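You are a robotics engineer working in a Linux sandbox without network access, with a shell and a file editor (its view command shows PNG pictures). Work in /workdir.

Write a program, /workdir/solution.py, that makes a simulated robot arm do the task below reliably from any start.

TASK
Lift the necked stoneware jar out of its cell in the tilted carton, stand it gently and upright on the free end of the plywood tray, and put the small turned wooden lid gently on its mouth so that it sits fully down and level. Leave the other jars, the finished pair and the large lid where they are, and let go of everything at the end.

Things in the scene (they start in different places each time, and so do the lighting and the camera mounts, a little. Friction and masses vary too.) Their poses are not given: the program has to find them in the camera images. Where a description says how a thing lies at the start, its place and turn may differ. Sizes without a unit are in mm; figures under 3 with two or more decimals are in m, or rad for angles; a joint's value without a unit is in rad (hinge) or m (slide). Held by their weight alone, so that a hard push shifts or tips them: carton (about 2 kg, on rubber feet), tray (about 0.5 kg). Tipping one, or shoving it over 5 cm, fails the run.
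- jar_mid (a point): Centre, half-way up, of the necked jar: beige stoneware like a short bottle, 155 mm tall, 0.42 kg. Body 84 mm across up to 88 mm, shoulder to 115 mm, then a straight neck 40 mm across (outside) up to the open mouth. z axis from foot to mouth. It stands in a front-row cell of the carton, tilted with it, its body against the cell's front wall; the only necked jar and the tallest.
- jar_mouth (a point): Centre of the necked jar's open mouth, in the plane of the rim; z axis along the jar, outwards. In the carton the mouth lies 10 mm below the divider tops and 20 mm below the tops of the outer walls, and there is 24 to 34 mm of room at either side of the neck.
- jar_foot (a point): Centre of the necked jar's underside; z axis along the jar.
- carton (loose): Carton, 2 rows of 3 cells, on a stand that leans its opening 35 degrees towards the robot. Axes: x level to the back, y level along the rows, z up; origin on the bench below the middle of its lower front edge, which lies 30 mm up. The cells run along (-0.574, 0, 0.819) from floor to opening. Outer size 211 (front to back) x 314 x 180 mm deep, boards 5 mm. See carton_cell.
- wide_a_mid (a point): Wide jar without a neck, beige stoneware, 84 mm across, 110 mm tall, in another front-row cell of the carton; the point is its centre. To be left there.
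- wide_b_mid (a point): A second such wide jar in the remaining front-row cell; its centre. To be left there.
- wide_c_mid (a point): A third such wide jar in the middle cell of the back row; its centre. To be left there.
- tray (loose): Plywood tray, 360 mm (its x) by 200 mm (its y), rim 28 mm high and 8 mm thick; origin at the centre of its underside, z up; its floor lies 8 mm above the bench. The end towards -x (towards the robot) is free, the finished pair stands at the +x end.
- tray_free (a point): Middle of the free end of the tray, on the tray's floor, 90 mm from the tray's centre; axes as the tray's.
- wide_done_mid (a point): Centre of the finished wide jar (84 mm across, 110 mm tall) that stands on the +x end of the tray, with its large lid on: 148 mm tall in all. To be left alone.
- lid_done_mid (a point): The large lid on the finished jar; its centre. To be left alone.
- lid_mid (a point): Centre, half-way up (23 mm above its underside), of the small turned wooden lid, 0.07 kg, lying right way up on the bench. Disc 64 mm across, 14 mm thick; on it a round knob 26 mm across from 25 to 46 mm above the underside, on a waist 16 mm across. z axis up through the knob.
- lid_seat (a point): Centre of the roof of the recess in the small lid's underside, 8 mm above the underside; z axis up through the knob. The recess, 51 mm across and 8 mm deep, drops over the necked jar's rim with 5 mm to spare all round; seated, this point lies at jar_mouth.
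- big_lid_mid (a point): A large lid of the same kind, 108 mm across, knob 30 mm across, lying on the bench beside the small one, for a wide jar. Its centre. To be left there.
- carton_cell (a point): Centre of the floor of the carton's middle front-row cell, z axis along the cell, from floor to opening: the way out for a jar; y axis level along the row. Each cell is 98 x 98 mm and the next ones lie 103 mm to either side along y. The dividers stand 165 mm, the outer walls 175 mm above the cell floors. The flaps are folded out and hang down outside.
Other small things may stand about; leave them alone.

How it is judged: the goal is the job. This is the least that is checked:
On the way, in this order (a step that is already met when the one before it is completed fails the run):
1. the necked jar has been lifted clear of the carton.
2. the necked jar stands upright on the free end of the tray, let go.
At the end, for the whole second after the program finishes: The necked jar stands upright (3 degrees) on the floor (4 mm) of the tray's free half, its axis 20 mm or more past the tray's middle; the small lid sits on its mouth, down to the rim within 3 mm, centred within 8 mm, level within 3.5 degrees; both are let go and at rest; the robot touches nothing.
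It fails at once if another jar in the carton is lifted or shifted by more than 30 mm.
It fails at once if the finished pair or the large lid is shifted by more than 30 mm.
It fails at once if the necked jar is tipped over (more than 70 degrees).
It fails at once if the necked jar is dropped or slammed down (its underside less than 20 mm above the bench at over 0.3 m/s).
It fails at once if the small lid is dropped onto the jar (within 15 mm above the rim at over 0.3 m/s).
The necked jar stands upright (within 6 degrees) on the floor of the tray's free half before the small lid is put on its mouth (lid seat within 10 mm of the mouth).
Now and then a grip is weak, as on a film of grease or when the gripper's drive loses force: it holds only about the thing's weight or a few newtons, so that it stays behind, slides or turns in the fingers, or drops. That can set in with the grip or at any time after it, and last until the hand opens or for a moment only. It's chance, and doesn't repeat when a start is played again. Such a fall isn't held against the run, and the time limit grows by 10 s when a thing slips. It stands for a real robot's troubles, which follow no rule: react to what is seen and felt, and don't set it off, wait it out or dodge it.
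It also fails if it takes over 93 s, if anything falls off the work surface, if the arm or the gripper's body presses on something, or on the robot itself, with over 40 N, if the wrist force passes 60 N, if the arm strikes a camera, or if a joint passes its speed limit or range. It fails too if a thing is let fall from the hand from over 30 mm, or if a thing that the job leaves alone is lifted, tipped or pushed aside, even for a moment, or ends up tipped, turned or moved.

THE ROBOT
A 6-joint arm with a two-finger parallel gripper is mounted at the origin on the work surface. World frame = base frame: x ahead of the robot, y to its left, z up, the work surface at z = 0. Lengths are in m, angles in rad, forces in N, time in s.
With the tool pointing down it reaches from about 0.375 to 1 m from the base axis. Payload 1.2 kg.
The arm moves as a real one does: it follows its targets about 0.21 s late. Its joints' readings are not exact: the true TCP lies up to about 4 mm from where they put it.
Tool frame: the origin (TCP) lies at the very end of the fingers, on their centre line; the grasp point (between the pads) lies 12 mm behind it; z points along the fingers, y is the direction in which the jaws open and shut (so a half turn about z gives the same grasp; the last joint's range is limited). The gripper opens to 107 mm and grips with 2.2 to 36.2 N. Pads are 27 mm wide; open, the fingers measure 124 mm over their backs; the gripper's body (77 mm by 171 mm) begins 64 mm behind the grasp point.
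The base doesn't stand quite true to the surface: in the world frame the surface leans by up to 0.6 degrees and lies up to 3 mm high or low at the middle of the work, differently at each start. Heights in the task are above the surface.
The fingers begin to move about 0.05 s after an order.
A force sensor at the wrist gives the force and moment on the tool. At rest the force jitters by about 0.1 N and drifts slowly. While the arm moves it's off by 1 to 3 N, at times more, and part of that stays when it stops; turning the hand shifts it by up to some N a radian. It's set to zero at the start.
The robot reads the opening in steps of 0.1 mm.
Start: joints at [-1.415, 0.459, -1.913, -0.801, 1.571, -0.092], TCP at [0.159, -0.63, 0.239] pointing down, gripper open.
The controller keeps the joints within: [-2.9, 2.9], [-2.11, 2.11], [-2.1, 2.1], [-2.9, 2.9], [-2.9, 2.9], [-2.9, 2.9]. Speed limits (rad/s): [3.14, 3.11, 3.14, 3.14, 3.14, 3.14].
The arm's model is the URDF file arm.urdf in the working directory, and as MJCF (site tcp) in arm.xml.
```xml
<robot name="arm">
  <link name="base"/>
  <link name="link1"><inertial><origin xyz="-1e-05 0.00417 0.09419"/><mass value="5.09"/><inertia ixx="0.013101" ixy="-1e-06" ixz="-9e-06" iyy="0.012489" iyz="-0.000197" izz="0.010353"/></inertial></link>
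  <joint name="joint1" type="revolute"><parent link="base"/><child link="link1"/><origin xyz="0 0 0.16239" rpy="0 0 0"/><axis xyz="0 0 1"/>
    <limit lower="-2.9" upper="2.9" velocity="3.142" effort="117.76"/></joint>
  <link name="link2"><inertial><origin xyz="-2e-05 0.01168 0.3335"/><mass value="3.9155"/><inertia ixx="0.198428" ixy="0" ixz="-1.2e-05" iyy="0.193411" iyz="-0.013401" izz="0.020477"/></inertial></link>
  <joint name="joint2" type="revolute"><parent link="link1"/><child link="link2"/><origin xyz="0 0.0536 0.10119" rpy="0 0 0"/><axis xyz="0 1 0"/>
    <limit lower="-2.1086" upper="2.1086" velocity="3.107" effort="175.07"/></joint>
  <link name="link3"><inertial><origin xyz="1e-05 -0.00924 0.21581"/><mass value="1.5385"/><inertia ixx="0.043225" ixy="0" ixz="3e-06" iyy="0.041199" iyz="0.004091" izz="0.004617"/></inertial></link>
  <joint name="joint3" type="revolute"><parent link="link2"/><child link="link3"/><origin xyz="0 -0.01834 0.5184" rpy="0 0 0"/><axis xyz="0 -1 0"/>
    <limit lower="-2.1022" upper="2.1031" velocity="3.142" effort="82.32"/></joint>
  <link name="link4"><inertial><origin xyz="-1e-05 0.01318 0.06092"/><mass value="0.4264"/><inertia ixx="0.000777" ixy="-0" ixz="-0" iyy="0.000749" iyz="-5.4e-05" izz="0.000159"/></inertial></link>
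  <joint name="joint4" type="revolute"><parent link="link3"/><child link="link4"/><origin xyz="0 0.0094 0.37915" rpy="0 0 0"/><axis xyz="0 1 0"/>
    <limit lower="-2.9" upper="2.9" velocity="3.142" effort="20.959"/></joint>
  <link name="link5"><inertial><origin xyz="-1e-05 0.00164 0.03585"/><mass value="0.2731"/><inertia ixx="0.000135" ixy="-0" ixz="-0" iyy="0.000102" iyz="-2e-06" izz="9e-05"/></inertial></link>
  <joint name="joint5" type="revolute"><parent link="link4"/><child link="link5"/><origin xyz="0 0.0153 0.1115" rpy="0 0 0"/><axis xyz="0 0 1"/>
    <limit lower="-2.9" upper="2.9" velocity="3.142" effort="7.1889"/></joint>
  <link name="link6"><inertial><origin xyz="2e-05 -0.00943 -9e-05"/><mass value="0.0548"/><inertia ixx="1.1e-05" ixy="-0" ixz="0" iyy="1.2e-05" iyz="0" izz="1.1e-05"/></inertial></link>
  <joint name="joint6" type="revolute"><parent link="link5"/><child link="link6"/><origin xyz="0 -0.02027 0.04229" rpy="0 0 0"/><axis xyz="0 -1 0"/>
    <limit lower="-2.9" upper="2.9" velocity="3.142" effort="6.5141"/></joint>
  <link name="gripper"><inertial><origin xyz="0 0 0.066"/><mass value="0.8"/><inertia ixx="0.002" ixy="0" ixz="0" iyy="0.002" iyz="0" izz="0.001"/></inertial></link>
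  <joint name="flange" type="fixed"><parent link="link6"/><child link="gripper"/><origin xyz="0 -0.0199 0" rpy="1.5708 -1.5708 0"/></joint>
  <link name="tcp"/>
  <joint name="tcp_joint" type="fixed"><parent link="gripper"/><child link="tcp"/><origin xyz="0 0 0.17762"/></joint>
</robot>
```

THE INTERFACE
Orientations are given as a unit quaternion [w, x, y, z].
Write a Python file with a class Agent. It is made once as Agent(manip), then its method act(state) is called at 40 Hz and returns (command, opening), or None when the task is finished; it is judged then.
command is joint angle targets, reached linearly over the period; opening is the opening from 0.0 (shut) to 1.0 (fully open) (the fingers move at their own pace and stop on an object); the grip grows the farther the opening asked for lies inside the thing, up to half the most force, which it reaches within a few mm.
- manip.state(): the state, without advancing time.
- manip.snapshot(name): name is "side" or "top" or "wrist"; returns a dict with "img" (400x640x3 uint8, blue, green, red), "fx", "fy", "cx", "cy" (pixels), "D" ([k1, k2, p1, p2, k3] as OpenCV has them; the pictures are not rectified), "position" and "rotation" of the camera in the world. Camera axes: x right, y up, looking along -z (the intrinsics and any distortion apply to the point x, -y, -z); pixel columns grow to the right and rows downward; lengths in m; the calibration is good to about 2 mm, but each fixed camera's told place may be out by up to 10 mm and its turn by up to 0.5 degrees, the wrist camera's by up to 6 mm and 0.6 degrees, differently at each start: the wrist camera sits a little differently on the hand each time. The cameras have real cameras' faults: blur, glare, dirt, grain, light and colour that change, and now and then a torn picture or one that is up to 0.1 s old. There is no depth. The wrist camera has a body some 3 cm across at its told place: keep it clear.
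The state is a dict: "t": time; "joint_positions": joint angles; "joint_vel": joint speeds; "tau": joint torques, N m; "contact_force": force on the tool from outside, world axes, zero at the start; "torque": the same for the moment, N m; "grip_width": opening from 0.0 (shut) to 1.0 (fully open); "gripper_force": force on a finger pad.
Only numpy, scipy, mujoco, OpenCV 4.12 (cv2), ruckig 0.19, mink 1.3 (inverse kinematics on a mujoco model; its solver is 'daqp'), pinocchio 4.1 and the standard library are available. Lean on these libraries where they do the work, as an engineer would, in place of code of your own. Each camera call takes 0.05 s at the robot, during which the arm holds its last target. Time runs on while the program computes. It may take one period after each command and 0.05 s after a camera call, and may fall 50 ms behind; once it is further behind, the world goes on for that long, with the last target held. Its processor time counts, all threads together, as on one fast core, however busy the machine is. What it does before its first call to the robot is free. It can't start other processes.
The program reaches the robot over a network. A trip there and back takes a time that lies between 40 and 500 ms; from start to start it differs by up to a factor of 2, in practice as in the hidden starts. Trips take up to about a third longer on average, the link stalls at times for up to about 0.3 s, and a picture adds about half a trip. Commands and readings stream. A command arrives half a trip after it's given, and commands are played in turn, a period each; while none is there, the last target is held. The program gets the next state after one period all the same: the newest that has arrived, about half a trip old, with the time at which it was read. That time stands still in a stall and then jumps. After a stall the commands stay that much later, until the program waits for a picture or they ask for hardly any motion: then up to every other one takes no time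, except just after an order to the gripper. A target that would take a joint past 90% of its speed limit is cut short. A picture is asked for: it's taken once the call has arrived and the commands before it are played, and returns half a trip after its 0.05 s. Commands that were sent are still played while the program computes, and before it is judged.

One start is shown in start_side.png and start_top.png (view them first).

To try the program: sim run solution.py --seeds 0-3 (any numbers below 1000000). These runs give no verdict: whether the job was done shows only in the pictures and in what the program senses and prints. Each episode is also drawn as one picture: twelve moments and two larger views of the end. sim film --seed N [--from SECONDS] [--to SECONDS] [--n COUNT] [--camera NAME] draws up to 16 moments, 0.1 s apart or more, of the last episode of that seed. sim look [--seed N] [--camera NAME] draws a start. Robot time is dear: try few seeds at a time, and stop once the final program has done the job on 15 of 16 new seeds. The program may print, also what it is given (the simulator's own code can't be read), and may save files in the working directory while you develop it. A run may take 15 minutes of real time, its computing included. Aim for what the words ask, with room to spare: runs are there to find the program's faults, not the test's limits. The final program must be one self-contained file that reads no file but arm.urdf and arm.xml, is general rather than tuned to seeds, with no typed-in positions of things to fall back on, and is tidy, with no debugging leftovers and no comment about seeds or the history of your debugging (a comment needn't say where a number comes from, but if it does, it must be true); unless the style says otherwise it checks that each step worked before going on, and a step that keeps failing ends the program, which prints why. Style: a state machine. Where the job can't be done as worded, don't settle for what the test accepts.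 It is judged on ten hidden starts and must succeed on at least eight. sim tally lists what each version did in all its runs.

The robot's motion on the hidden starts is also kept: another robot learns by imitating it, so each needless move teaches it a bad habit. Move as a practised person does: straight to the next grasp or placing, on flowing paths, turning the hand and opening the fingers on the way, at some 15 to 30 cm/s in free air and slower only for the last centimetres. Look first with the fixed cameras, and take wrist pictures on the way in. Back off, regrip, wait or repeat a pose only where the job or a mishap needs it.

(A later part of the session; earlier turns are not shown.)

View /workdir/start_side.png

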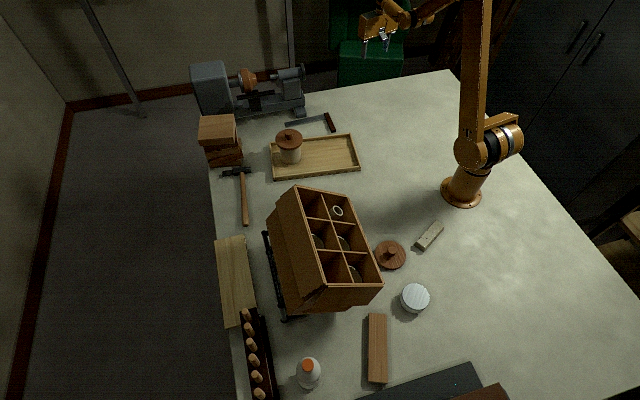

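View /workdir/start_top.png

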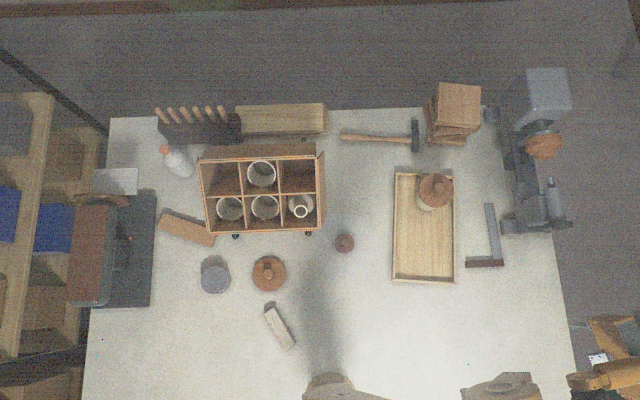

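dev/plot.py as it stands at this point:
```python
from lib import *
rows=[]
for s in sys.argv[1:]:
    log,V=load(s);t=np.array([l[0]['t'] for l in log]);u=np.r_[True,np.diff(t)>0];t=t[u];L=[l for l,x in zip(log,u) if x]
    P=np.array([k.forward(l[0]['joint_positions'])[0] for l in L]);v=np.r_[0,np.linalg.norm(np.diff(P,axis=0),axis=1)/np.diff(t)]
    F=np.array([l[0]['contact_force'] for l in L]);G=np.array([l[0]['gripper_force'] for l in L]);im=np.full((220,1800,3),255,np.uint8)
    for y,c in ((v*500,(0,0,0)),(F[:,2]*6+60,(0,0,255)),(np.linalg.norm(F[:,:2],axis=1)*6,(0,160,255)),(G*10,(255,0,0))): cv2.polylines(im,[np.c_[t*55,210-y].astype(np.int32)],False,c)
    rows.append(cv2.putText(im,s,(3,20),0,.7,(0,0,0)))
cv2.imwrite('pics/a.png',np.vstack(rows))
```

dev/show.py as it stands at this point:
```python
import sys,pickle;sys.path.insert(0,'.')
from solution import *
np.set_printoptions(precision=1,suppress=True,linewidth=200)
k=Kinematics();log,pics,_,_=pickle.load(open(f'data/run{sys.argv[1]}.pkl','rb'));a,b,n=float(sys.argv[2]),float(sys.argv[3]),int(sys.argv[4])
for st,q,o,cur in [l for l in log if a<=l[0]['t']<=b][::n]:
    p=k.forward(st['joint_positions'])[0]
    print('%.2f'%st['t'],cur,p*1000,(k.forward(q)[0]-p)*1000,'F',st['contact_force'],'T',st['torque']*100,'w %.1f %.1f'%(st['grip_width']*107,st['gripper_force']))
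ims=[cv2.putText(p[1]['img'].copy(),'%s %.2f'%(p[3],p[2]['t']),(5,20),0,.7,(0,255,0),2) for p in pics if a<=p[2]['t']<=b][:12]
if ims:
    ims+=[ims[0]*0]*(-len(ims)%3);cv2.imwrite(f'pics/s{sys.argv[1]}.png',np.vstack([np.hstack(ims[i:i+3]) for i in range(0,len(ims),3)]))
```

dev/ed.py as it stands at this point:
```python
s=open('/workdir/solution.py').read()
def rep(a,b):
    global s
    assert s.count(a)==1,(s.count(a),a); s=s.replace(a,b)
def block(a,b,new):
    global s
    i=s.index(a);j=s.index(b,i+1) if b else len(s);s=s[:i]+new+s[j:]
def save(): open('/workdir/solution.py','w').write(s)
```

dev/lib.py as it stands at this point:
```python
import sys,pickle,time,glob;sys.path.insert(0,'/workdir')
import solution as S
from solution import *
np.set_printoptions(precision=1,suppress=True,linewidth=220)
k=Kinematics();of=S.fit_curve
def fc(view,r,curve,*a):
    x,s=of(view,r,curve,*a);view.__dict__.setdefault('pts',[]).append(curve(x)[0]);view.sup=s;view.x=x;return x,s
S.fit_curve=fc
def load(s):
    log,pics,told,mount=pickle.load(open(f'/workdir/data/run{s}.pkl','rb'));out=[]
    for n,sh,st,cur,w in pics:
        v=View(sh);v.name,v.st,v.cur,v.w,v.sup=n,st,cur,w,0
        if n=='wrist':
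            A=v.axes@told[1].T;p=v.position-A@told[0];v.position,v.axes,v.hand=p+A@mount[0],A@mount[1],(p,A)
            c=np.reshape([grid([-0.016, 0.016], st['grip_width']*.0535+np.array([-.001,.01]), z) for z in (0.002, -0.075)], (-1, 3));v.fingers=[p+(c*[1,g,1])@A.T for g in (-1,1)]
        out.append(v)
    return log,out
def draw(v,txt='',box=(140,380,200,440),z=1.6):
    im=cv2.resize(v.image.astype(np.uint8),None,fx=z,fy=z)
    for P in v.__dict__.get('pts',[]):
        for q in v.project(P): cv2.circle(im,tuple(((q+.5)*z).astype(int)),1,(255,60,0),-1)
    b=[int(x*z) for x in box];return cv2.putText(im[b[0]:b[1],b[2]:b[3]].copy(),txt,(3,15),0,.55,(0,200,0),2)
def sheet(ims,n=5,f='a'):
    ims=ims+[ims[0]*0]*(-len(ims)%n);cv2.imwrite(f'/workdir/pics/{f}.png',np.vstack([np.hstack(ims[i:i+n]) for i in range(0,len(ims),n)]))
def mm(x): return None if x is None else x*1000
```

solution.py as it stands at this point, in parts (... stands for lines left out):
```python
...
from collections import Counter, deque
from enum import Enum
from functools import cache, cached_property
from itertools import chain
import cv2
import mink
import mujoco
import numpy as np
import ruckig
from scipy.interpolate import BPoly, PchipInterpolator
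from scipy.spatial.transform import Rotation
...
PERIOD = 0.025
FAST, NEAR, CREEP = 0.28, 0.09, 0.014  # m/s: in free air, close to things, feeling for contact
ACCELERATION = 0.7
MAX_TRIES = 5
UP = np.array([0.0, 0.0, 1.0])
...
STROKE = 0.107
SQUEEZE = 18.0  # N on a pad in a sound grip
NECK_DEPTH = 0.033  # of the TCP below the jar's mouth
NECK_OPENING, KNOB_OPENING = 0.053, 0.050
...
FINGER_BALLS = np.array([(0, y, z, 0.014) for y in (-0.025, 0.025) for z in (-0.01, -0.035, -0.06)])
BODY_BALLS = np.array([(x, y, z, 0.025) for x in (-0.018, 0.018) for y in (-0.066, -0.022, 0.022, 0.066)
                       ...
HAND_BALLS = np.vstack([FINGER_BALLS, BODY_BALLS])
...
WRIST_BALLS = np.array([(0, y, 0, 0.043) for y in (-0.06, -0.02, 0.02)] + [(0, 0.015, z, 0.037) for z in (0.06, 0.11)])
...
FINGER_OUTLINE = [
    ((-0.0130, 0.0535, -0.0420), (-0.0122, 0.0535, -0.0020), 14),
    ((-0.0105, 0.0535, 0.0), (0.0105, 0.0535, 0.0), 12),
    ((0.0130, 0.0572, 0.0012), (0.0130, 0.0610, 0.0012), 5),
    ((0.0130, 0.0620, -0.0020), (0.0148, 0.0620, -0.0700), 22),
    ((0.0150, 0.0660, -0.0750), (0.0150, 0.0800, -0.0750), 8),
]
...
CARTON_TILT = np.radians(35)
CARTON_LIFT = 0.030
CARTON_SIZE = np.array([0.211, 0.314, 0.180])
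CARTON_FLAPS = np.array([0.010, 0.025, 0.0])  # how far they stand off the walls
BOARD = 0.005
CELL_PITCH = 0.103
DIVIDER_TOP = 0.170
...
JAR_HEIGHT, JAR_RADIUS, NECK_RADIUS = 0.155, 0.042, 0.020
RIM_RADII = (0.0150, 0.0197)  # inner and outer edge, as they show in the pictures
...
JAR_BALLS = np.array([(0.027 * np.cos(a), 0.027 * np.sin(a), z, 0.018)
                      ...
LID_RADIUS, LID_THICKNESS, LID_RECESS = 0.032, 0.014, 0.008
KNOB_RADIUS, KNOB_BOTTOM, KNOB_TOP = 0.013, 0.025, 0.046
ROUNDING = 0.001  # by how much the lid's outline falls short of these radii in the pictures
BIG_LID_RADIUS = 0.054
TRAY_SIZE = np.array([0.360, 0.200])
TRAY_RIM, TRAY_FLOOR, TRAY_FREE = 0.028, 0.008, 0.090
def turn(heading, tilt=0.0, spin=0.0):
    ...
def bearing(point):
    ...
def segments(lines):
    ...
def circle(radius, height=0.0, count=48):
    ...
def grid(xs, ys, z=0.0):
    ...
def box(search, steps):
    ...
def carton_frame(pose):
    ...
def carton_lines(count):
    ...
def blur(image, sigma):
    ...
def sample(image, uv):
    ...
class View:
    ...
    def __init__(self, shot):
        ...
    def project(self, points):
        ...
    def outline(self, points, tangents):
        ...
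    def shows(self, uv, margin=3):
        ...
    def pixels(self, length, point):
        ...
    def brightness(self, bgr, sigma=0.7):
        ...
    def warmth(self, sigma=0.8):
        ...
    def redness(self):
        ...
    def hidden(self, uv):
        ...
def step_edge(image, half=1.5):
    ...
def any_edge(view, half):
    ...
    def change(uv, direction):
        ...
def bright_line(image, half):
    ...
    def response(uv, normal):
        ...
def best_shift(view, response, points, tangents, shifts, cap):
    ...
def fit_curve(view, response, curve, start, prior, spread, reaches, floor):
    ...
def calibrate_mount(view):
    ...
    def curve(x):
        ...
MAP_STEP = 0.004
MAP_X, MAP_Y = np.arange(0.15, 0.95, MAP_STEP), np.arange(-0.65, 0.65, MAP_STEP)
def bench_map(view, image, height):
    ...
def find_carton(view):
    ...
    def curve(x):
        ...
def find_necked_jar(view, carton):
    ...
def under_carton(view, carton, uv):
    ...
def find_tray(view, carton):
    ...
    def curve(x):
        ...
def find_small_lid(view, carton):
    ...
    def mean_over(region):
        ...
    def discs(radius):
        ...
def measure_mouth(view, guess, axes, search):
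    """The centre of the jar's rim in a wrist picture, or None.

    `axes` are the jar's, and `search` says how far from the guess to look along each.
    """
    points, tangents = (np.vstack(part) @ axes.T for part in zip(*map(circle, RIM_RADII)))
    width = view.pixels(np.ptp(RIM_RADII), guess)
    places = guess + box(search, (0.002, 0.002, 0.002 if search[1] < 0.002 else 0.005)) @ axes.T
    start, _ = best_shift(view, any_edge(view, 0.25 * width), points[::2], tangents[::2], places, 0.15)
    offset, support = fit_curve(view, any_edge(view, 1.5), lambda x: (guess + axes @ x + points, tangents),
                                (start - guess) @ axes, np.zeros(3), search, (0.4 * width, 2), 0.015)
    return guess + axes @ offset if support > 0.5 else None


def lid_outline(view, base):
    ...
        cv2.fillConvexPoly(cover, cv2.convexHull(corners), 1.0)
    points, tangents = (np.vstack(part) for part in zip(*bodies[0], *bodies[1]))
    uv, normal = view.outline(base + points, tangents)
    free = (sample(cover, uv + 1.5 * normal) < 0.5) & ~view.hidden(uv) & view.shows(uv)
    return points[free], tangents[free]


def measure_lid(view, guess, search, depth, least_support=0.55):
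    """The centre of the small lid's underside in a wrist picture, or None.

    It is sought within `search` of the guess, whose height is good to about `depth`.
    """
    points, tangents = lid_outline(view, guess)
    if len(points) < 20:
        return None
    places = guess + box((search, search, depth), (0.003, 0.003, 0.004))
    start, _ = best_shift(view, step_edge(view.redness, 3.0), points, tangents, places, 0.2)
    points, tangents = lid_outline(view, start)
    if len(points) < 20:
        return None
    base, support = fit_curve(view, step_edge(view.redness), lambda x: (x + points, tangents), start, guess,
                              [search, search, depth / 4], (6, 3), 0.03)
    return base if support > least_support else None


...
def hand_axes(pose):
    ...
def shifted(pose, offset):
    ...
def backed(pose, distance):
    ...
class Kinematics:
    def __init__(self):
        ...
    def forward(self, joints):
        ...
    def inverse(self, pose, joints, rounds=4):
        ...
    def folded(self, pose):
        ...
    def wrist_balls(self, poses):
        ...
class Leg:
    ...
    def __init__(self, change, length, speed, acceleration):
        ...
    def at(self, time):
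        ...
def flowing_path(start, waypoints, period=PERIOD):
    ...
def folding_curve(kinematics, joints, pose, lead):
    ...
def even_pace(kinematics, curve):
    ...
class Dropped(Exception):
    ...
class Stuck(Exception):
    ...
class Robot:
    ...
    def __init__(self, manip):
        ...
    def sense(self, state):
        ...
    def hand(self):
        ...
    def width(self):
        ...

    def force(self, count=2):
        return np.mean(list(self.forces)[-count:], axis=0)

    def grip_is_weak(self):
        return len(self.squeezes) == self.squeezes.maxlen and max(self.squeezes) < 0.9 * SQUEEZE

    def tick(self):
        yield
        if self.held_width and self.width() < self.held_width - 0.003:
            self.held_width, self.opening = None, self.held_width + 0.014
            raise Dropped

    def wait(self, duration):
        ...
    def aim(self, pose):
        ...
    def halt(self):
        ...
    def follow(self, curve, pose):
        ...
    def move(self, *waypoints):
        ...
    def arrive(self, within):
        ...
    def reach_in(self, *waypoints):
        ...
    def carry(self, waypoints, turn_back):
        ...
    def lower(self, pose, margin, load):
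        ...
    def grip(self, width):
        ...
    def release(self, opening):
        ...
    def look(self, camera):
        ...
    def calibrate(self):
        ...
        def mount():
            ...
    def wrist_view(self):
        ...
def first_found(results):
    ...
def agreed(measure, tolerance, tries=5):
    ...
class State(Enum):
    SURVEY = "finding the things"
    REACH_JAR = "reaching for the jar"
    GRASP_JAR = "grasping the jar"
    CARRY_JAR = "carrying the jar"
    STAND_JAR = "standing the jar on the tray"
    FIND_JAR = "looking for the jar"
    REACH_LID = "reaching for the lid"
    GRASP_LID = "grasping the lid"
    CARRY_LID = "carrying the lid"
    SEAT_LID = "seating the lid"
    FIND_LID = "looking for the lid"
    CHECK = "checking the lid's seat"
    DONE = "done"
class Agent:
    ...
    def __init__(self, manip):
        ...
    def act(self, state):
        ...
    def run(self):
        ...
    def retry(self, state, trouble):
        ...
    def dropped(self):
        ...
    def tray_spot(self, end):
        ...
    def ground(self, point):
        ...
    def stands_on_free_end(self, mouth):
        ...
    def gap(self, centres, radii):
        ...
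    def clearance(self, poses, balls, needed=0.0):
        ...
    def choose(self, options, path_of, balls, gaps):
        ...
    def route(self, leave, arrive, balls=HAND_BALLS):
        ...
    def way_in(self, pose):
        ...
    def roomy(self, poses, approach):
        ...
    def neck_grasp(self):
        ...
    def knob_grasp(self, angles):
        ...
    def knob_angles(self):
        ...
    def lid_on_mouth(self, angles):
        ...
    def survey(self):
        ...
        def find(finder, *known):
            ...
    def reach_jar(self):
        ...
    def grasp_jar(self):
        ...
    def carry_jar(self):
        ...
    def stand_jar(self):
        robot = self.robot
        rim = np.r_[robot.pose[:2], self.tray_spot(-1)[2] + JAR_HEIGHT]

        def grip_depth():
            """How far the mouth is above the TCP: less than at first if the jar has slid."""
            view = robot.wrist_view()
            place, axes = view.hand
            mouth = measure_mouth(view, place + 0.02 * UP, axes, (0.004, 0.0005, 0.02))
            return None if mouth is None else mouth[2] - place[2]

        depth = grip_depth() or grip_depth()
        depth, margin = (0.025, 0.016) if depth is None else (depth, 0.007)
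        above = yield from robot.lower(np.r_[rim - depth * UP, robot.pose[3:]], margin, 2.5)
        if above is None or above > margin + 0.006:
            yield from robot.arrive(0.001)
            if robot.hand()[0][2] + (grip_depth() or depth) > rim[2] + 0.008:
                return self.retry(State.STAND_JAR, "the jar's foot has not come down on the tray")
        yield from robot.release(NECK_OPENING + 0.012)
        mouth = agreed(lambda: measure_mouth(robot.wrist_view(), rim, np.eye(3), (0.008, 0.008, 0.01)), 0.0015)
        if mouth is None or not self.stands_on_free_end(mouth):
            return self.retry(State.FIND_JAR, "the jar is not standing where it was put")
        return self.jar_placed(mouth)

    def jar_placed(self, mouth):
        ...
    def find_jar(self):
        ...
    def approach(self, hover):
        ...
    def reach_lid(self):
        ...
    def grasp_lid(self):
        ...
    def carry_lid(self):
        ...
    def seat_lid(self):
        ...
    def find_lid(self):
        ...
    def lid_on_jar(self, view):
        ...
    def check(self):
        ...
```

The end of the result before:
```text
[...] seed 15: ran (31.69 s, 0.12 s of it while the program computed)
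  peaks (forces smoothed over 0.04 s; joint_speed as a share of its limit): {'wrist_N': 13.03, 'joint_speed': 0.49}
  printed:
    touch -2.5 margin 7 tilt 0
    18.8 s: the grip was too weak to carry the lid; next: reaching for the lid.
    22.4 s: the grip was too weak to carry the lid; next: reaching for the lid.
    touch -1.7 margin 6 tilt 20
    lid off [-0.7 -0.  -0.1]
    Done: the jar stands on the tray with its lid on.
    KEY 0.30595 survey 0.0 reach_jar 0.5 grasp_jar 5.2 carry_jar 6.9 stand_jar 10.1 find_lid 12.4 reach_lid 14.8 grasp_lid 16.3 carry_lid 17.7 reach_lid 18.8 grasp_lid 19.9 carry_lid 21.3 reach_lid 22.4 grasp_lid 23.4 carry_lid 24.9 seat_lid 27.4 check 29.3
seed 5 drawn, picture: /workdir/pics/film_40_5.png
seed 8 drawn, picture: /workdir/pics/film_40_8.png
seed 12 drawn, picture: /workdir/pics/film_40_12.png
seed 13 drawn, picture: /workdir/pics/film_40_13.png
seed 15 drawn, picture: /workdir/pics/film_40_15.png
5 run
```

```bash
cd /workdir; python3 dev/plot.py 5 8 12 13 15; python3 dev/show.py 5 7.4 8.25 2; echo; python3 dev/show.py 8 6.9 7.8 2; echo; python3 dev/show.py 15 17.6 18.4 3;  echo; python3 dev/show.py 5 14.8 15.3 1;  python3 dev/show.py 12 10.6 12 40
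```

View /workdir/pics/a.png

View /workdir/pics/s12.png

```text
7.40 grasp_jar [553.1 326.4 160.4] [ 0.3  0.  -0.6] F [-1.7 -0.6 -0.5] T [-9.8 48.1  2.5] w 41.6 0.0
7.45 grasp_jar [553.3 326.4 160.5] [-0.  -0.1 -0.8] F [-2.8 -1.1  0.4] T [-22.6  62.1   0.2] w 39.0 18.1
7.50 carry_jar [553.3 326.4 160.5] [-0.  -0.1 -0.7] F [-2.6 -1.1  0.8] T [-19.4  59.7   1.5] w 39.0 18.1
7.55 carry_jar [553.3 326.5 160.5] [-0.3 -0.1 -0.2] F [-3.1 -0.9  1.6] T [-19.8  52.4   1.6] w 39.0 18.1
7.60 carry_jar [553.3 326.4 160.5] [-1.3 -0.3  1.2] F [-3.1 -0.9  2.2] T [-16.   46.    2.2] w 39.0 18.1
7.65 carry_jar [553.3 326.5 160.4] [-3.  -0.6  4. ] F [-2.8 -0.5  2.2] T [-8.  44.7  4.1] w 39.0 18.1
7.70 carry_jar [553.3 326.5 160.4] [-5.7 -1.1  8.2] F [-2.6 -0.5  2.1] T [-6.9 40.3  4.3] w 39.0 18.1
7.75 carry_jar [553.3 326.5 160.4] [-9.3 -1.7 13.8] F [-2.4 -0.3  2. ] T [-7.4 42.6  4.8] w 39.0 18.1
7.80 carry_jar [553.2 326.5 160.4] [-13.6  -2.4  20.7] F [-0.5  0.4 -2.2] T [-4.8 54.4  8.1] w 39.0 18.1
7.85 carry_jar [552.6 326.2 161. ] [-18.1  -3.   28. ] F [ 1.1  0.2 -3.2] T [-3.9 30.2  6. ] w 39.0 18.1
7.90 carry_jar [551.2 325.6 162.9] [-22.   -3.3  34.3] F [ 2.1  0.7 -2.5] T [-2.7 12.4  5.3] w 39.0 18.1
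7.95 carry_jar [548.8 325.  166.5] [-24.9  -3.6  39.2] F [ 1.8  0.4 -2.9] T [-3.3 16.5  6.2] w 39.0 18.1
8.00 carry_jar [545.4 324.4 171.6] [-26.9  -3.9  42.4] F [ 1.6  0.3 -3.3] T [-7.5 27.4  3. ] w 39.0 18.1
8.05 carry_jar [541.2 323.8 178. ] [-28.1  -4.2  44.4] F [ 1.3  0.2 -3.3] T [-9.2 39.   3.6] w 38.9 18.1
8.10 carry_jar [536.3 323.1 185.2] [-28.7  -4.4  45.5] F [-0.7 -0.1 -3.9] T [-14.1  67.8   5.2] w 38.5 18.1
8.15 reach_jar [531.3 322.4 193.3] [-26.3  -4.1  41.7] F [-1.5 -1.1 -0.9] T [-10.1  46.9   4.1] w 35.4 0.0
8.20 reach_jar [526.3 321.8 201.9] [-21.6  -3.6  33.2] F [-1.9 -0.2 -1.2] T [-11.   46.9   4.1] w 33.8 0.0
8.25 reach_jar [521.2 321.1 210.4] [-17.4  -3.1  24.8] F [-1.4  0.5 -0.7] T [-9.9 48.2  5.4] w 33.2 0.0

6.91 grasp_jar [579.5 196.2 158.8] [ 0.5  0.1 -0.6] F [-0.4  0.2 -1.7] T [-8.2 38.2  0.5] w 48.4 0.0
6.96 grasp_jar [579.7 196.3 158.9] [ 0.3  0.1 -0.6] F [-0.3  0.4 -1.6] T [-9.6 38.2  0.6] w 40.2 0.0
7.01 grasp_jar [579.7 196.3 158.8] [ 0.3  0.1 -0.6] F [-2.2 -0.1 -0.7] T [-14.2  68.3  -0.2] w 39.0 18.1
7.06 carry_jar [579.6 196.3 158.8] [ 0.3  0.  -0.4] F [-2.6 -0.3 -0.1] T [-13.4  60.9   0.2] w 39.0 18.1
7.11 carry_jar [579.7 196.3 158.8] [-0. -0.  0.] F [-2.2 -0.2  0.3] T [-13.5  62.5   0.1] w 39.0 18.1
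7.16 carry_jar [579.6 196.3 158.8] [-0.9 -0.2  1.5] F [-2.3  0.1 -0.6] T [-12.5  74.   -1.2] w 39.0 18.1
7.21 carry_jar [579.7 196.3 158.7] [-2.7 -0.5  4.2] F [-2.2  0.1  0.1] T [-10.5  67.9   0.9] w 39.0 18.1
7.26 carry_jar [579.7 196.3 158.7] [-5.4 -0.9  8.4] F [-2.   0.3 -0.3] T [-11.4  66.6   0.7] w 39.0 18.1
7.31 carry_jar [579.7 196.3 158.7] [-9.  -1.5 14. ] F [-1.9  0.5 -0. ] T [-9.9 68.4  0.4] w 39.0 18.1
7.36 carry_jar [579.5 196.3 158.8] [-13.3  -2.1  20.8] F [-0.3  0.3 -5. ] T [-15.9  89.5   1. ] w 39.0 18.1
7.41 carry_jar [578.7 196.1 159.6] [-17.5  -2.7  27.9] F [ 0.3  0.3 -4.9] T [-10.8  62.3   1.9] w 39.0 18.1
7.46 carry_jar [577.1 195.6 161.9] [-21.2  -3.1  33.9] F [ 0.9  0.6 -4.2] T [-9.5 54.   1.2] w 39.0 18.1
7.51 carry_jar [574.5 195.  165.8] [-24.   -3.3  38.3] F [ 1.2  0.7 -4. ] T [-11.2  58.5   1. ] w 39.0 18.1
7.56 carry_jar [571.  194.3 171.1] [-25.9  -3.5  41.4] F [ 0.6  0.8 -4.3] T [-11.8  62.6   1.3] w 39.0 18.1
7.61 carry_jar [566.9 193.7 177.7] [-27.2  -3.8  43.2] F [-0.1  1.  -4.7] T [-13.8  67.2   0.5] w 38.9 18.1
7.66 carry_jar [562.4 193.1 185.3] [-28.1  -4.   43.9] F [-0.5  1.  -4.7] T [-11.9  63.    0.1] w 38.2 18.0
7.71 reach_jar [557.7 192.5 193.5] [-26.1  -3.8  39.9] F [-0.7  1.  -1.9] T [-7.5 37.7  1.7] w 34.9 0.0
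7.76 reach_jar [552.9 191.8 202.1] [-21.6  -3.2  31.4] F [-0.2  1.2 -1.3] T [-7.7 37.8  1. ] w 33.7 0.0

17.62 grasp_lid [486.6 133.3  19.3] [-0.   0.  -0.6] F [ 0.5 -1.8  0.8] T [-4.6 25.5  6. ] w 28.9 0.0
17.69 carry_lid [486.7 133.3  19.3] [-0.1  0.  -0.6] F [ 0.4 -2.1  2.2] T [-3.  21.6  3.9] w 25.4 18.1
17.77 carry_lid [486.7 133.3  19.3] [-0.3 -0.1  0.1] F [-0.1 -2.3  3.9] T [-2.5 17.9  4.4] w 25.4 18.1
17.84 carry_lid [486.7 133.3  19.2] [-1.4 -0.4  3. ] F [ 0.8 -1.7  1.2] T [ 3.8 23.4  7.7] w 25.5 13.5
17.92 carry_lid [486.7 133.3  19. ] [-3.6 -1.   9.5] F [ 0.5 -2.3  0.9] T [-4.3 25.1  7.7] w 25.8 2.0
17.99 carry_lid [486.7 133.3  19. ] [-4.4 -1.2 12. ] F [ 0.4 -1.5  0.6] T [-1.3 27.   6.9] w 25.8 1.7
18.07 carry_lid [485.8 133.2  20.3] [-2.8 -0.9  8.8] F [ 0.7 -1.6  0.3] T [-4.  26.4  7. ] w 25.8 1.7
18.14 carry_lid [484.  132.9  24.1] [ 0.2 -0.3  1.4] F [ 0.4 -2.5  0.4] T [-5.9 27.   5.8] w 25.8 1.7
18.22 carry_lid [483.6 132.8  27.9] [ 1.9  0.2 -5.9] F [ 0.8 -2.1  0.8] T [-3.7 27.3  6.1] w 25.8 1.7
18.29 carry_lid [483.8 132.7  29. ] [ 2.4  0.4 -9. ] F [ 0.7 -1.9  0.9] T [-5.7 24.2  5.3] w 25.8 1.7
18.37 carry_lid [483.8 132.8  27.7] [ 2.5  0.4 -8.1] F [ 0.4 -2.   1.1] T [-1.7 26.   7.5] w 25.8 1.7

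14.82 stand_jar [ 379.8 -231.   169. ] [-0.2 -0.1 -8. ] F [ 1.2 -0.4 -4.6] T [-1.9 -7.4 -0.9] w 39.0 18.1
14.84 stand_jar [ 379.8 -231.   169. ] [ -0.1  -0.1 -10. ] F [ 1.1 -0.1  0.7] T [ 0.7 -3.1 -0.8] w 39.7 0.0
14.87 stand_jar [ 379.8 -231.1  168.9] [ -0.1  -0.1 -12.2] F [ 1.2 -0.4  0.1] T [-0.9 -7.4 -2.3] w 40.7 0.0
14.89 stand_jar [ 379.7 -231.   168.9] [ -0.1  -0.1 -14.4] F [ 1.4 -0.6  0.6] T [ 0.1 -6.6 -0.8] w 41.3 0.0
14.92 stand_jar [ 379.7 -231.   168.7] [ -0.   -0.1 -16.4] F [ 1.4 -0.2  0.6] T [-1.5 -6.1 -1.7] w 41.7 0.0
14.94 stand_jar [ 379.7 -231.1  168.2] [ -0.1  -0.  -18.2] F [ 1.  -0.2  0.2] T [-1.8 -7.  -1.4] w 41.9 0.0
14.97 stand_jar [ 379.8 -231.2  167.5] [ -0.2   0.  -19.7] F [ 1.4 -0.1  0.5] T [-2.6 -7.3 -0.8] w 42.0 0.0
10.62 find_jar [ 441.7 -224.5  185.9] [-0.2  0.8  4.6] F [-0.2  0.5  0.1] T [-5.4 -0.4  2.1] w 33.7 0.0
```

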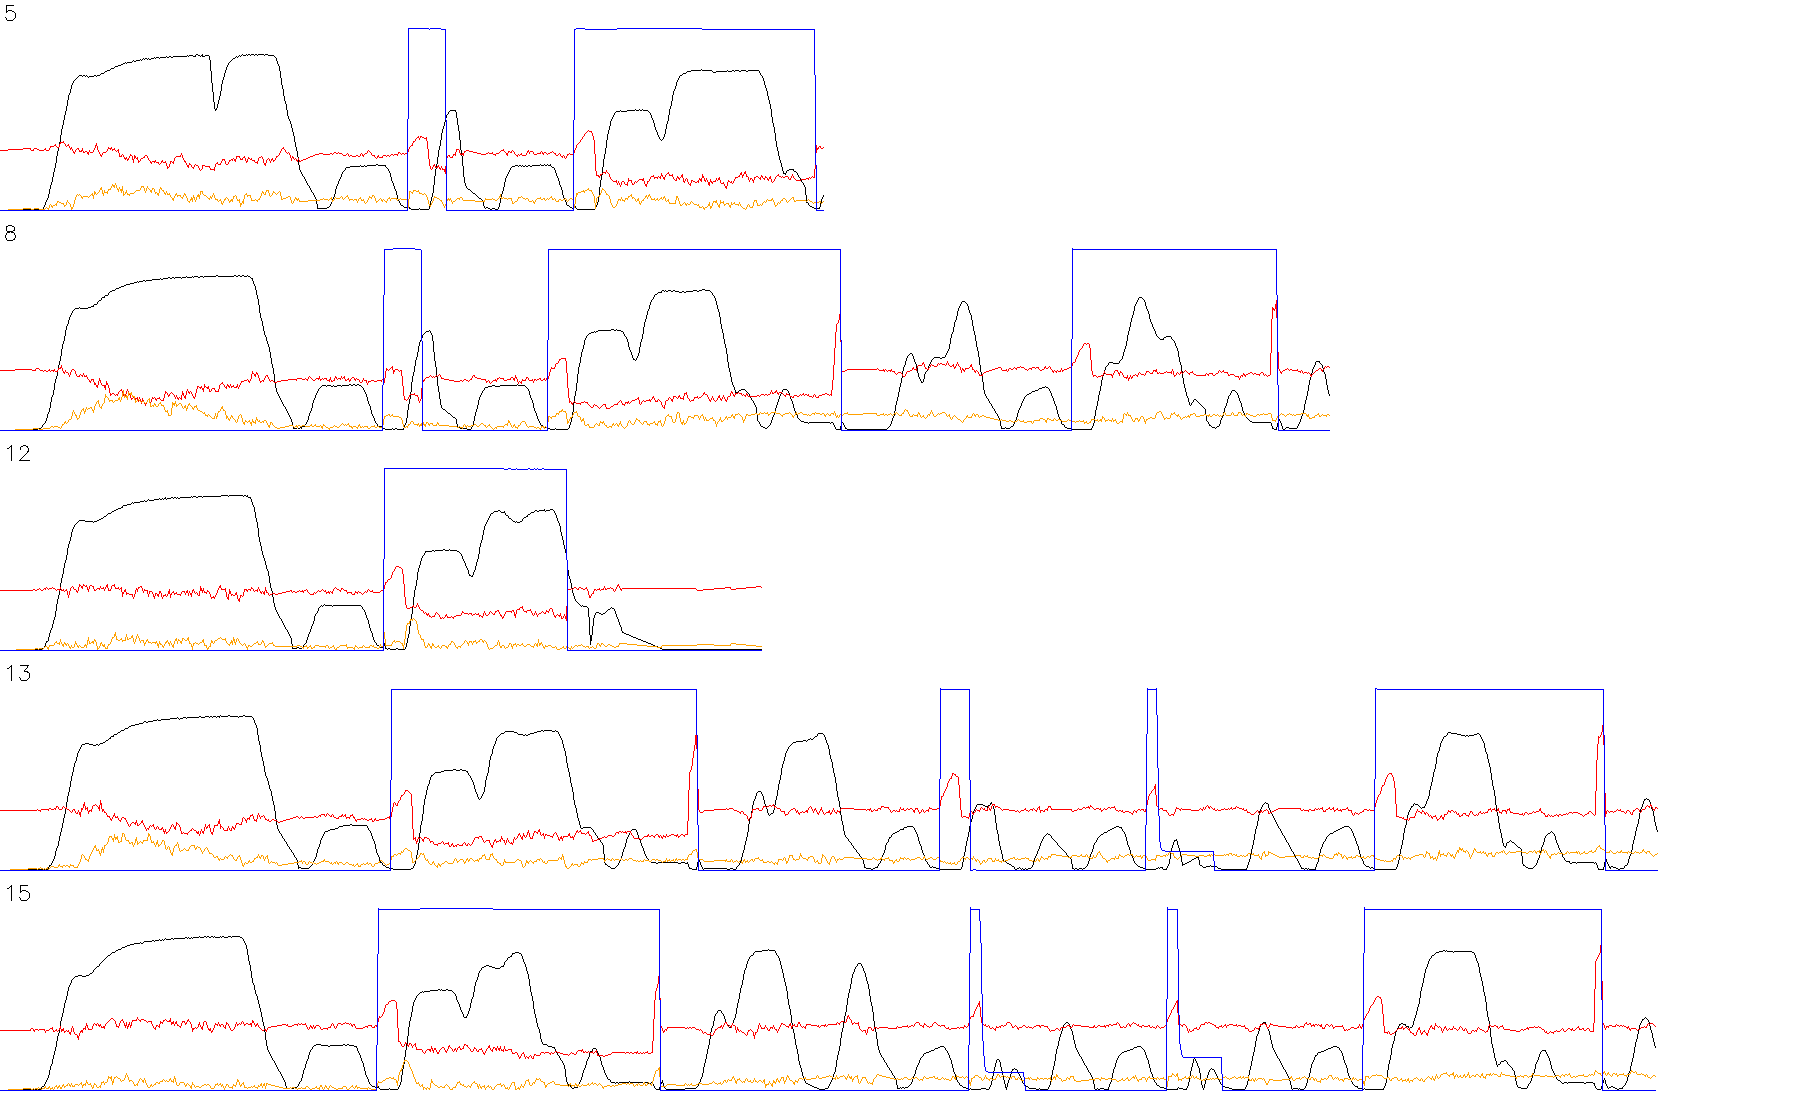

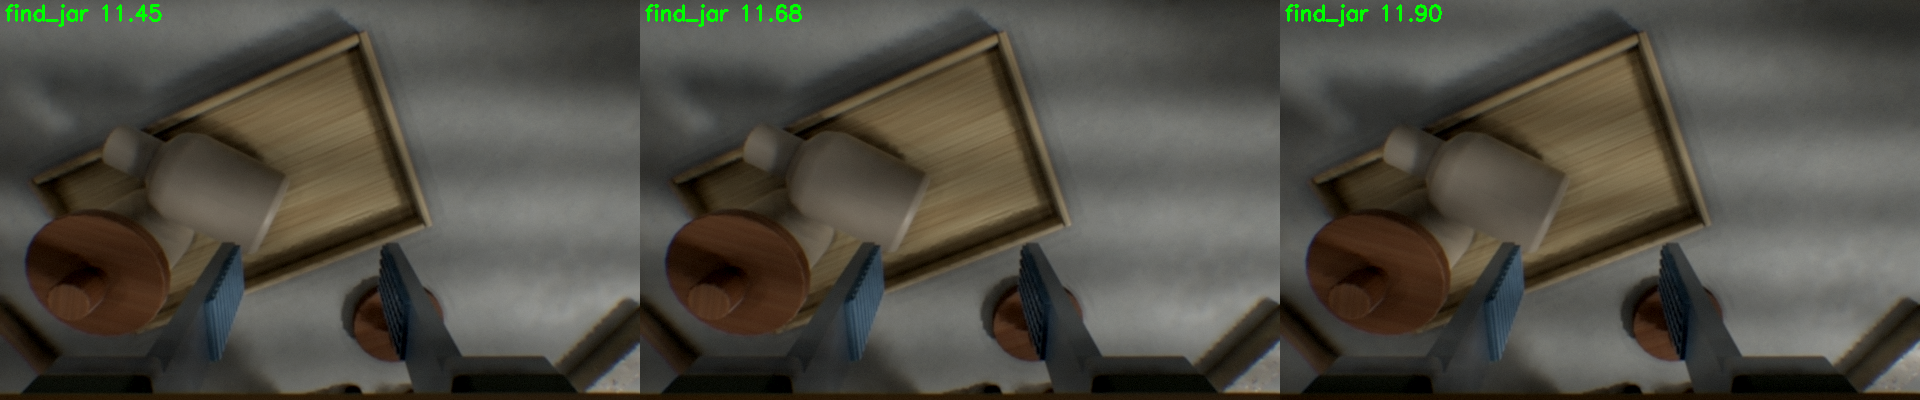

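```bash
cd /workdir; cat > dev/e8.py <<'E'
from ed import *
rep('''        if self.held_width and self.width() < self.held_width - 0.003:
''','''        if self.held_width and self.hand_is_empty():
''')
rep("    def tick(self):",'''    def hand_is_empty(self):
        unloaded = len(self.squeezes) >= 2 and max(self.squeezes[-1], self.squeezes[-2]) < 0.1
        return unloaded or self.width() < self.held_width - 0.003

    def tick(self):''')
block("    def wait(","    def aim(","")
save()
E
python3 dev/e8.py; cat > dev/t11.py <<'E'
from lib import *
ims=[]
for s in sys.argv[1:]:
  log,V=load(s);o=[];seen=set()
  for v in V:
    w=v.w;x='-'
    if v.name!='wrist' or v.cur=='survey': continue
    p,A=v.hand
    if v.cur=='stand_jar':
        m=measure_mouth(v,p+.02*UP,A,(.004,.0005,.02)) if v.st['grip_width']<.4 else measure_mouth(v,p+.032*UP,np.eye(3),(.008,.008,.01));x='J%.2f'%v.sup+('' if m is None else '(%.0f)'%((m-p)[2]*1000))
    if v.cur=='reach_jar': measure_mouth(v,w['mouth'],carton_frame(w['carton'])[1],(.026,.026,.005));x='C%.2f'%v.sup
    if v.cur=='reach_lid': measure_lid(v,w['lid'],.03,.002);x='L%.2f'%v.sup
    if v.cur=='seat_lid': measure_lid(v,p-.011*A[:,2]-.0435*UP,.0002,.016);x='H%.2f n%d (%.1f)'%(v.sup,len(lid_outline(v,p-.011*A[:,2]-.0355*UP)[0]),(getattr(v,'x',p)-p+.011*A[:,2])[2]*1000+35.5)
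    if v.cur=='check': measure_lid(v,w['mouth']-.008*UP,.024,.001);x='K%.2f'%v.sup
    o.append(x)
    if v.cur in('seat_lid','check') and v.cur not in seen: seen.add(v.cur);ims.append(draw(v,s+x,(130,350,200,440),1.3))
  print(s,*o)
sheet(ims,6)
E
python3 dev/t11.py 1 2 6 7 8 9 11 13 15
```

View /workdir/pics/a.png

```text
1 C1.00 C1.00 J0.64(29) J0.61(31) J0.62(32) L0.95 L0.95 H0.83 n42 (-0.2) K0.91 K0.91
2 C1.00 C1.00 J0.76(32) J0.82(32) J0.80(32) L0.88 L0.86 - H0.89 n44 (-1.5) H0.87 n47 (0.3) K0.91
6 C1.00 C1.00 J0.78(32) J0.88(32) J0.89(32) L0.90 L0.88 H0.80 n41 (-0.2) K0.93 K0.92
7 C1.00 C0.98 J0.78(32) J0.84(33) J0.81(33) L0.76 L0.74 H0.55 n42 (-1.9) K0.63 K0.72
8 C0.98 C0.98 C0.96 C0.98 J0.76(32) J0.72(30) J0.25 J0.71(30) J0.64(29) L0.85 L0.89 H0.85 n41 (-1.5) K0.91 K0.89
9 C0.98 C0.99 J0.78(34) J0.85(33) J0.81(33) L0.92 L0.98 L0.97 L0.92 H0.74 n43 (0.5) K0.90 K0.83
11 C0.92 C0.90 J0.77(31) J0.70(31) J0.76(31) L0.88 L0.90 H0.95 n43 (-1.5) K0.93 K0.90
13 C0.91 C0.91 J0.77(32) J0.81(32) J0.80(32) L0.90 L0.92 - L0.86 L0.93 L0.97 L0.98 H0.84 n43 (-0.5) K0.93 K0.93
15 C1.00 C0.99 J0.80(32) J0.84(32) J0.85(32) - L0.90 L0.87 L0.87 L0.93 L0.87 L0.90 H0.76 n41 (-0.3) K0.88 K0.90
```

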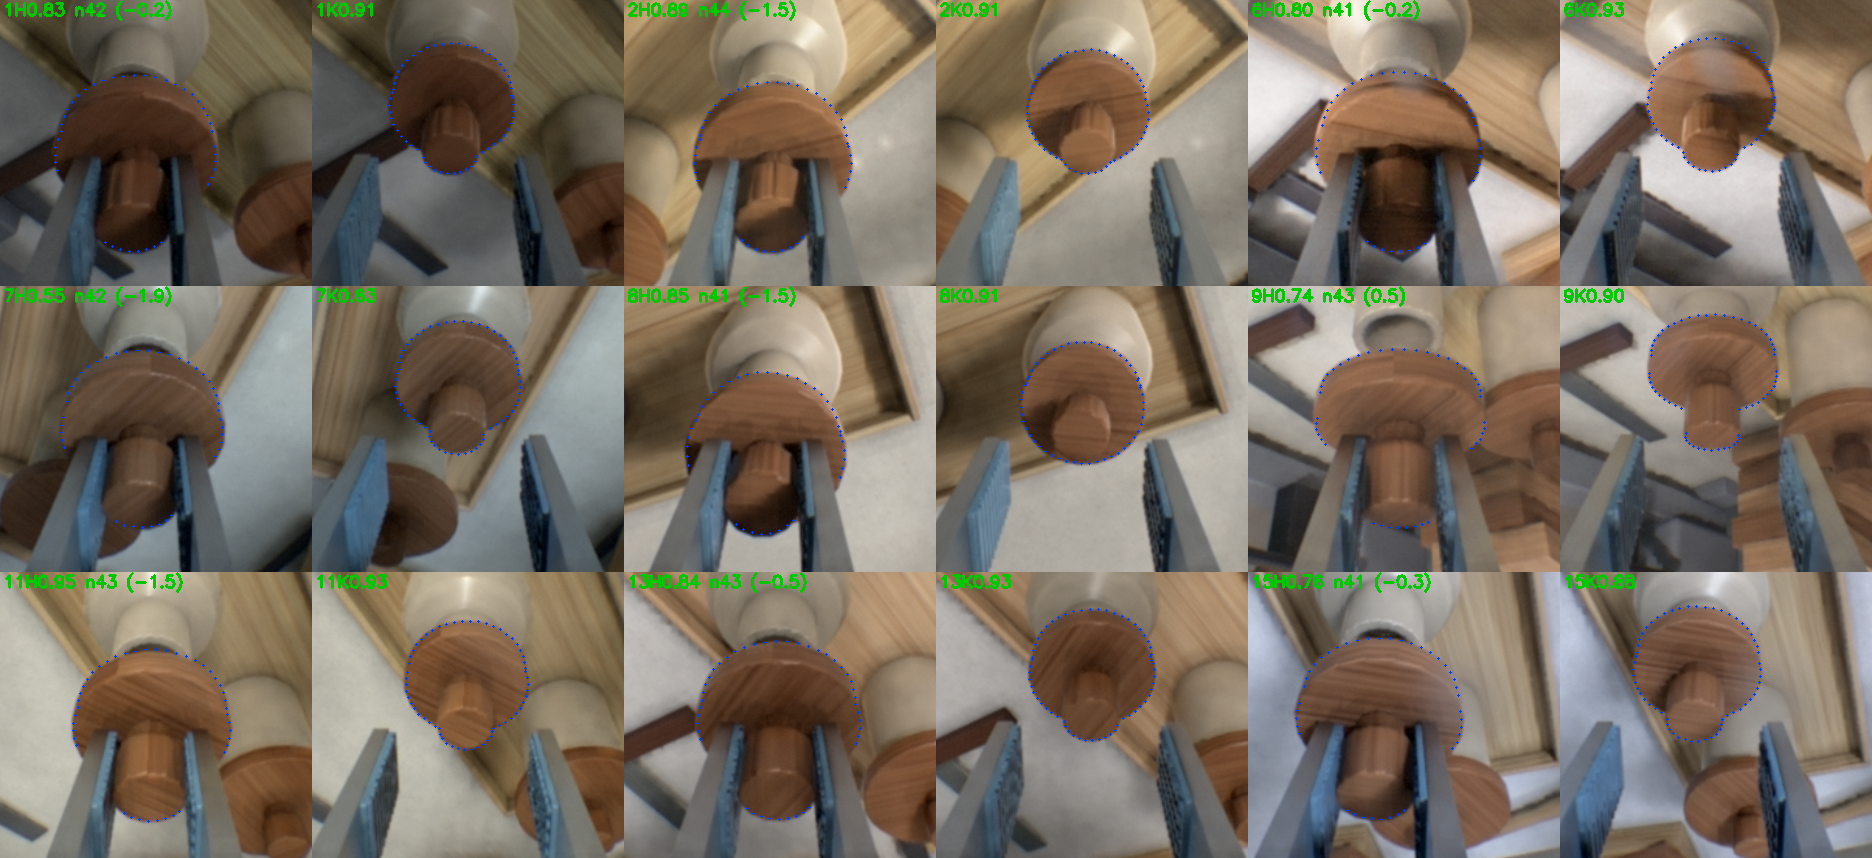

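```bash
cd /workdir; cat > dev/t12.py <<'E'
from lib import *
from collections import defaultdict
import copy
rng=np.random.default_rng(0);R=defaultdict(list);N=defaultdict(list)
def sm(v,at):
    u=copy.copy(v);u.__dict__.pop('redness',None);im=v.image;y,x=np.mgrid[:400,:640];c=at+rng.normal(0,25,2);r=rng.uniform(25,60)
    a=(rng.uniform(.5,.85)*np.exp(-((x-c[0])**2+(y-c[1])**2)/2/r/r))[...,None]
    u.image=(im*(1-a)+a*(.3*blur(im,8)+.7*im.mean()*1.3)+a*rng.normal(0,1.5,im.shape)).astype(np.float32).clip(0,255);return u
for s in (0,1,2,6,7,8,9,11,13,15):
  log,V=load(s);seen=set();told=pickle.load(open(f'data/run{s}.pkl','rb'))[2]
  for v in V:
    if v.name!='wrist': continue
    w=v.w;p,A=v.hand;key=v.cur+str(v.st['grip_width']<.4)
    if key in seen: continue
    seen.add(key)
    if v.cur=='survey':
        v.position,v.axes=told
        def f(u,d=0): m=calibrate_mount(u);return m and -m[0]@m[1]
    else: f={'stand_jarFalse':lambda u,d=0:measure_mouth(u,p+.032*UP+d,np.eye(3),(.008,.008,.01)),'reach_jarFalse':lambda u,d=0:measure_mouth(u,w['mouth']+d,carton_frame(w['carton'])[1],(.026,.026,.005)),
     'reach_lidFalse':lambda u,d=0:measure_lid(u,w['lid']+d,.03,.002),'checkFalse':lambda u,d=0:measure_lid(u,w['mouth']-.008*UP+d,.024,.001)}.get(key)
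    if not f: continue
    x=f(v)
    for i in range(6):
        u=sm(v,v.project(x) if v.cur!='survey' else np.array([rng.choice([180,440]),290]));y=f(u);R[key].append((u.sup*100,np.nan if y is None else np.linalg.norm(x-y)*1000))
    if v.cur!='survey':
      for d in (A[:,1]*.08,-A[:,1]*.08,A[:,0]*.08): v.sup=0;f(v,d);N[key].append(v.sup*100)
for k_,r in R.items():
    r=np.array(r);print(k_,'sup',np.percentile(r[:,0],[0,10,50]),'none',np.isnan(r[:,1]).sum(),len(r),'err',np.nanpercentile(r[:,1],[50,90,100]),'absent',N[k_] and np.percentile(N[k_],[50,90,100]))
E
python3 dev/t12.py; sed -i 's/(6, 3), 0.03)/(6, 3), 0.02)/; s/least_support=0.55/least_support=0.5/; s/(0.008, 0.008, 0.01)), 0.0015)/(0.008, 0.008, 0.01)), 0.0025)/; s/offset if support > 0.5 /offset if support > 0.45 /' solution.py; python3 dev/t12.py
```

```text
surveyFalse sup [83.5 84.3 91. ] none 0 60 err [0.1 0.1 0.3] absent []
reach_jarFalse sup [87.5 90.5 99. ] none 0 60 err [0.3 0.7 1.1] absent [34.4 43.9 59.4]
stand_jarFalse sup [42.7 56.2 74.5] none 1 60 err [0.5 2.3 3.6] absent [29.2 37.5 49. ]
reach_lidFalse sup [75.8 82.1 90.5] none 0 60 err [0.2 0.4 0.5] absent [ 0.  11.3 20.8]
checkFalse sup [43.1 65.3 86.5] none 1 54 err [0.1 0.3 0.6] absent [14.  24.7 28.1]
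surveyFalse sup [83.5 84.3 91. ] none 0 60 err [0.1 0.1 0.3] absent []
reach_jarFalse sup [87.5 90.5 99. ] none 0 60 err [0.3 0.7 1.1] absent [34.4 43.9 59.4]
stand_jarFalse sup [42.7 56.2 74.5] none 1 60 err [0.5 2.3 3.6] absent [29.2 37.5 49. ]
reach_lidFalse sup [75.8 82.1 91.6] none 0 60 err [0.2 0.4 0.5] absent [ 0.  14.8 20.8]
checkFalse sup [60.  70.4 89.9] none 0 54 err [0.1 0.3 0.5] absent [15.4 25.8 28.1]
```

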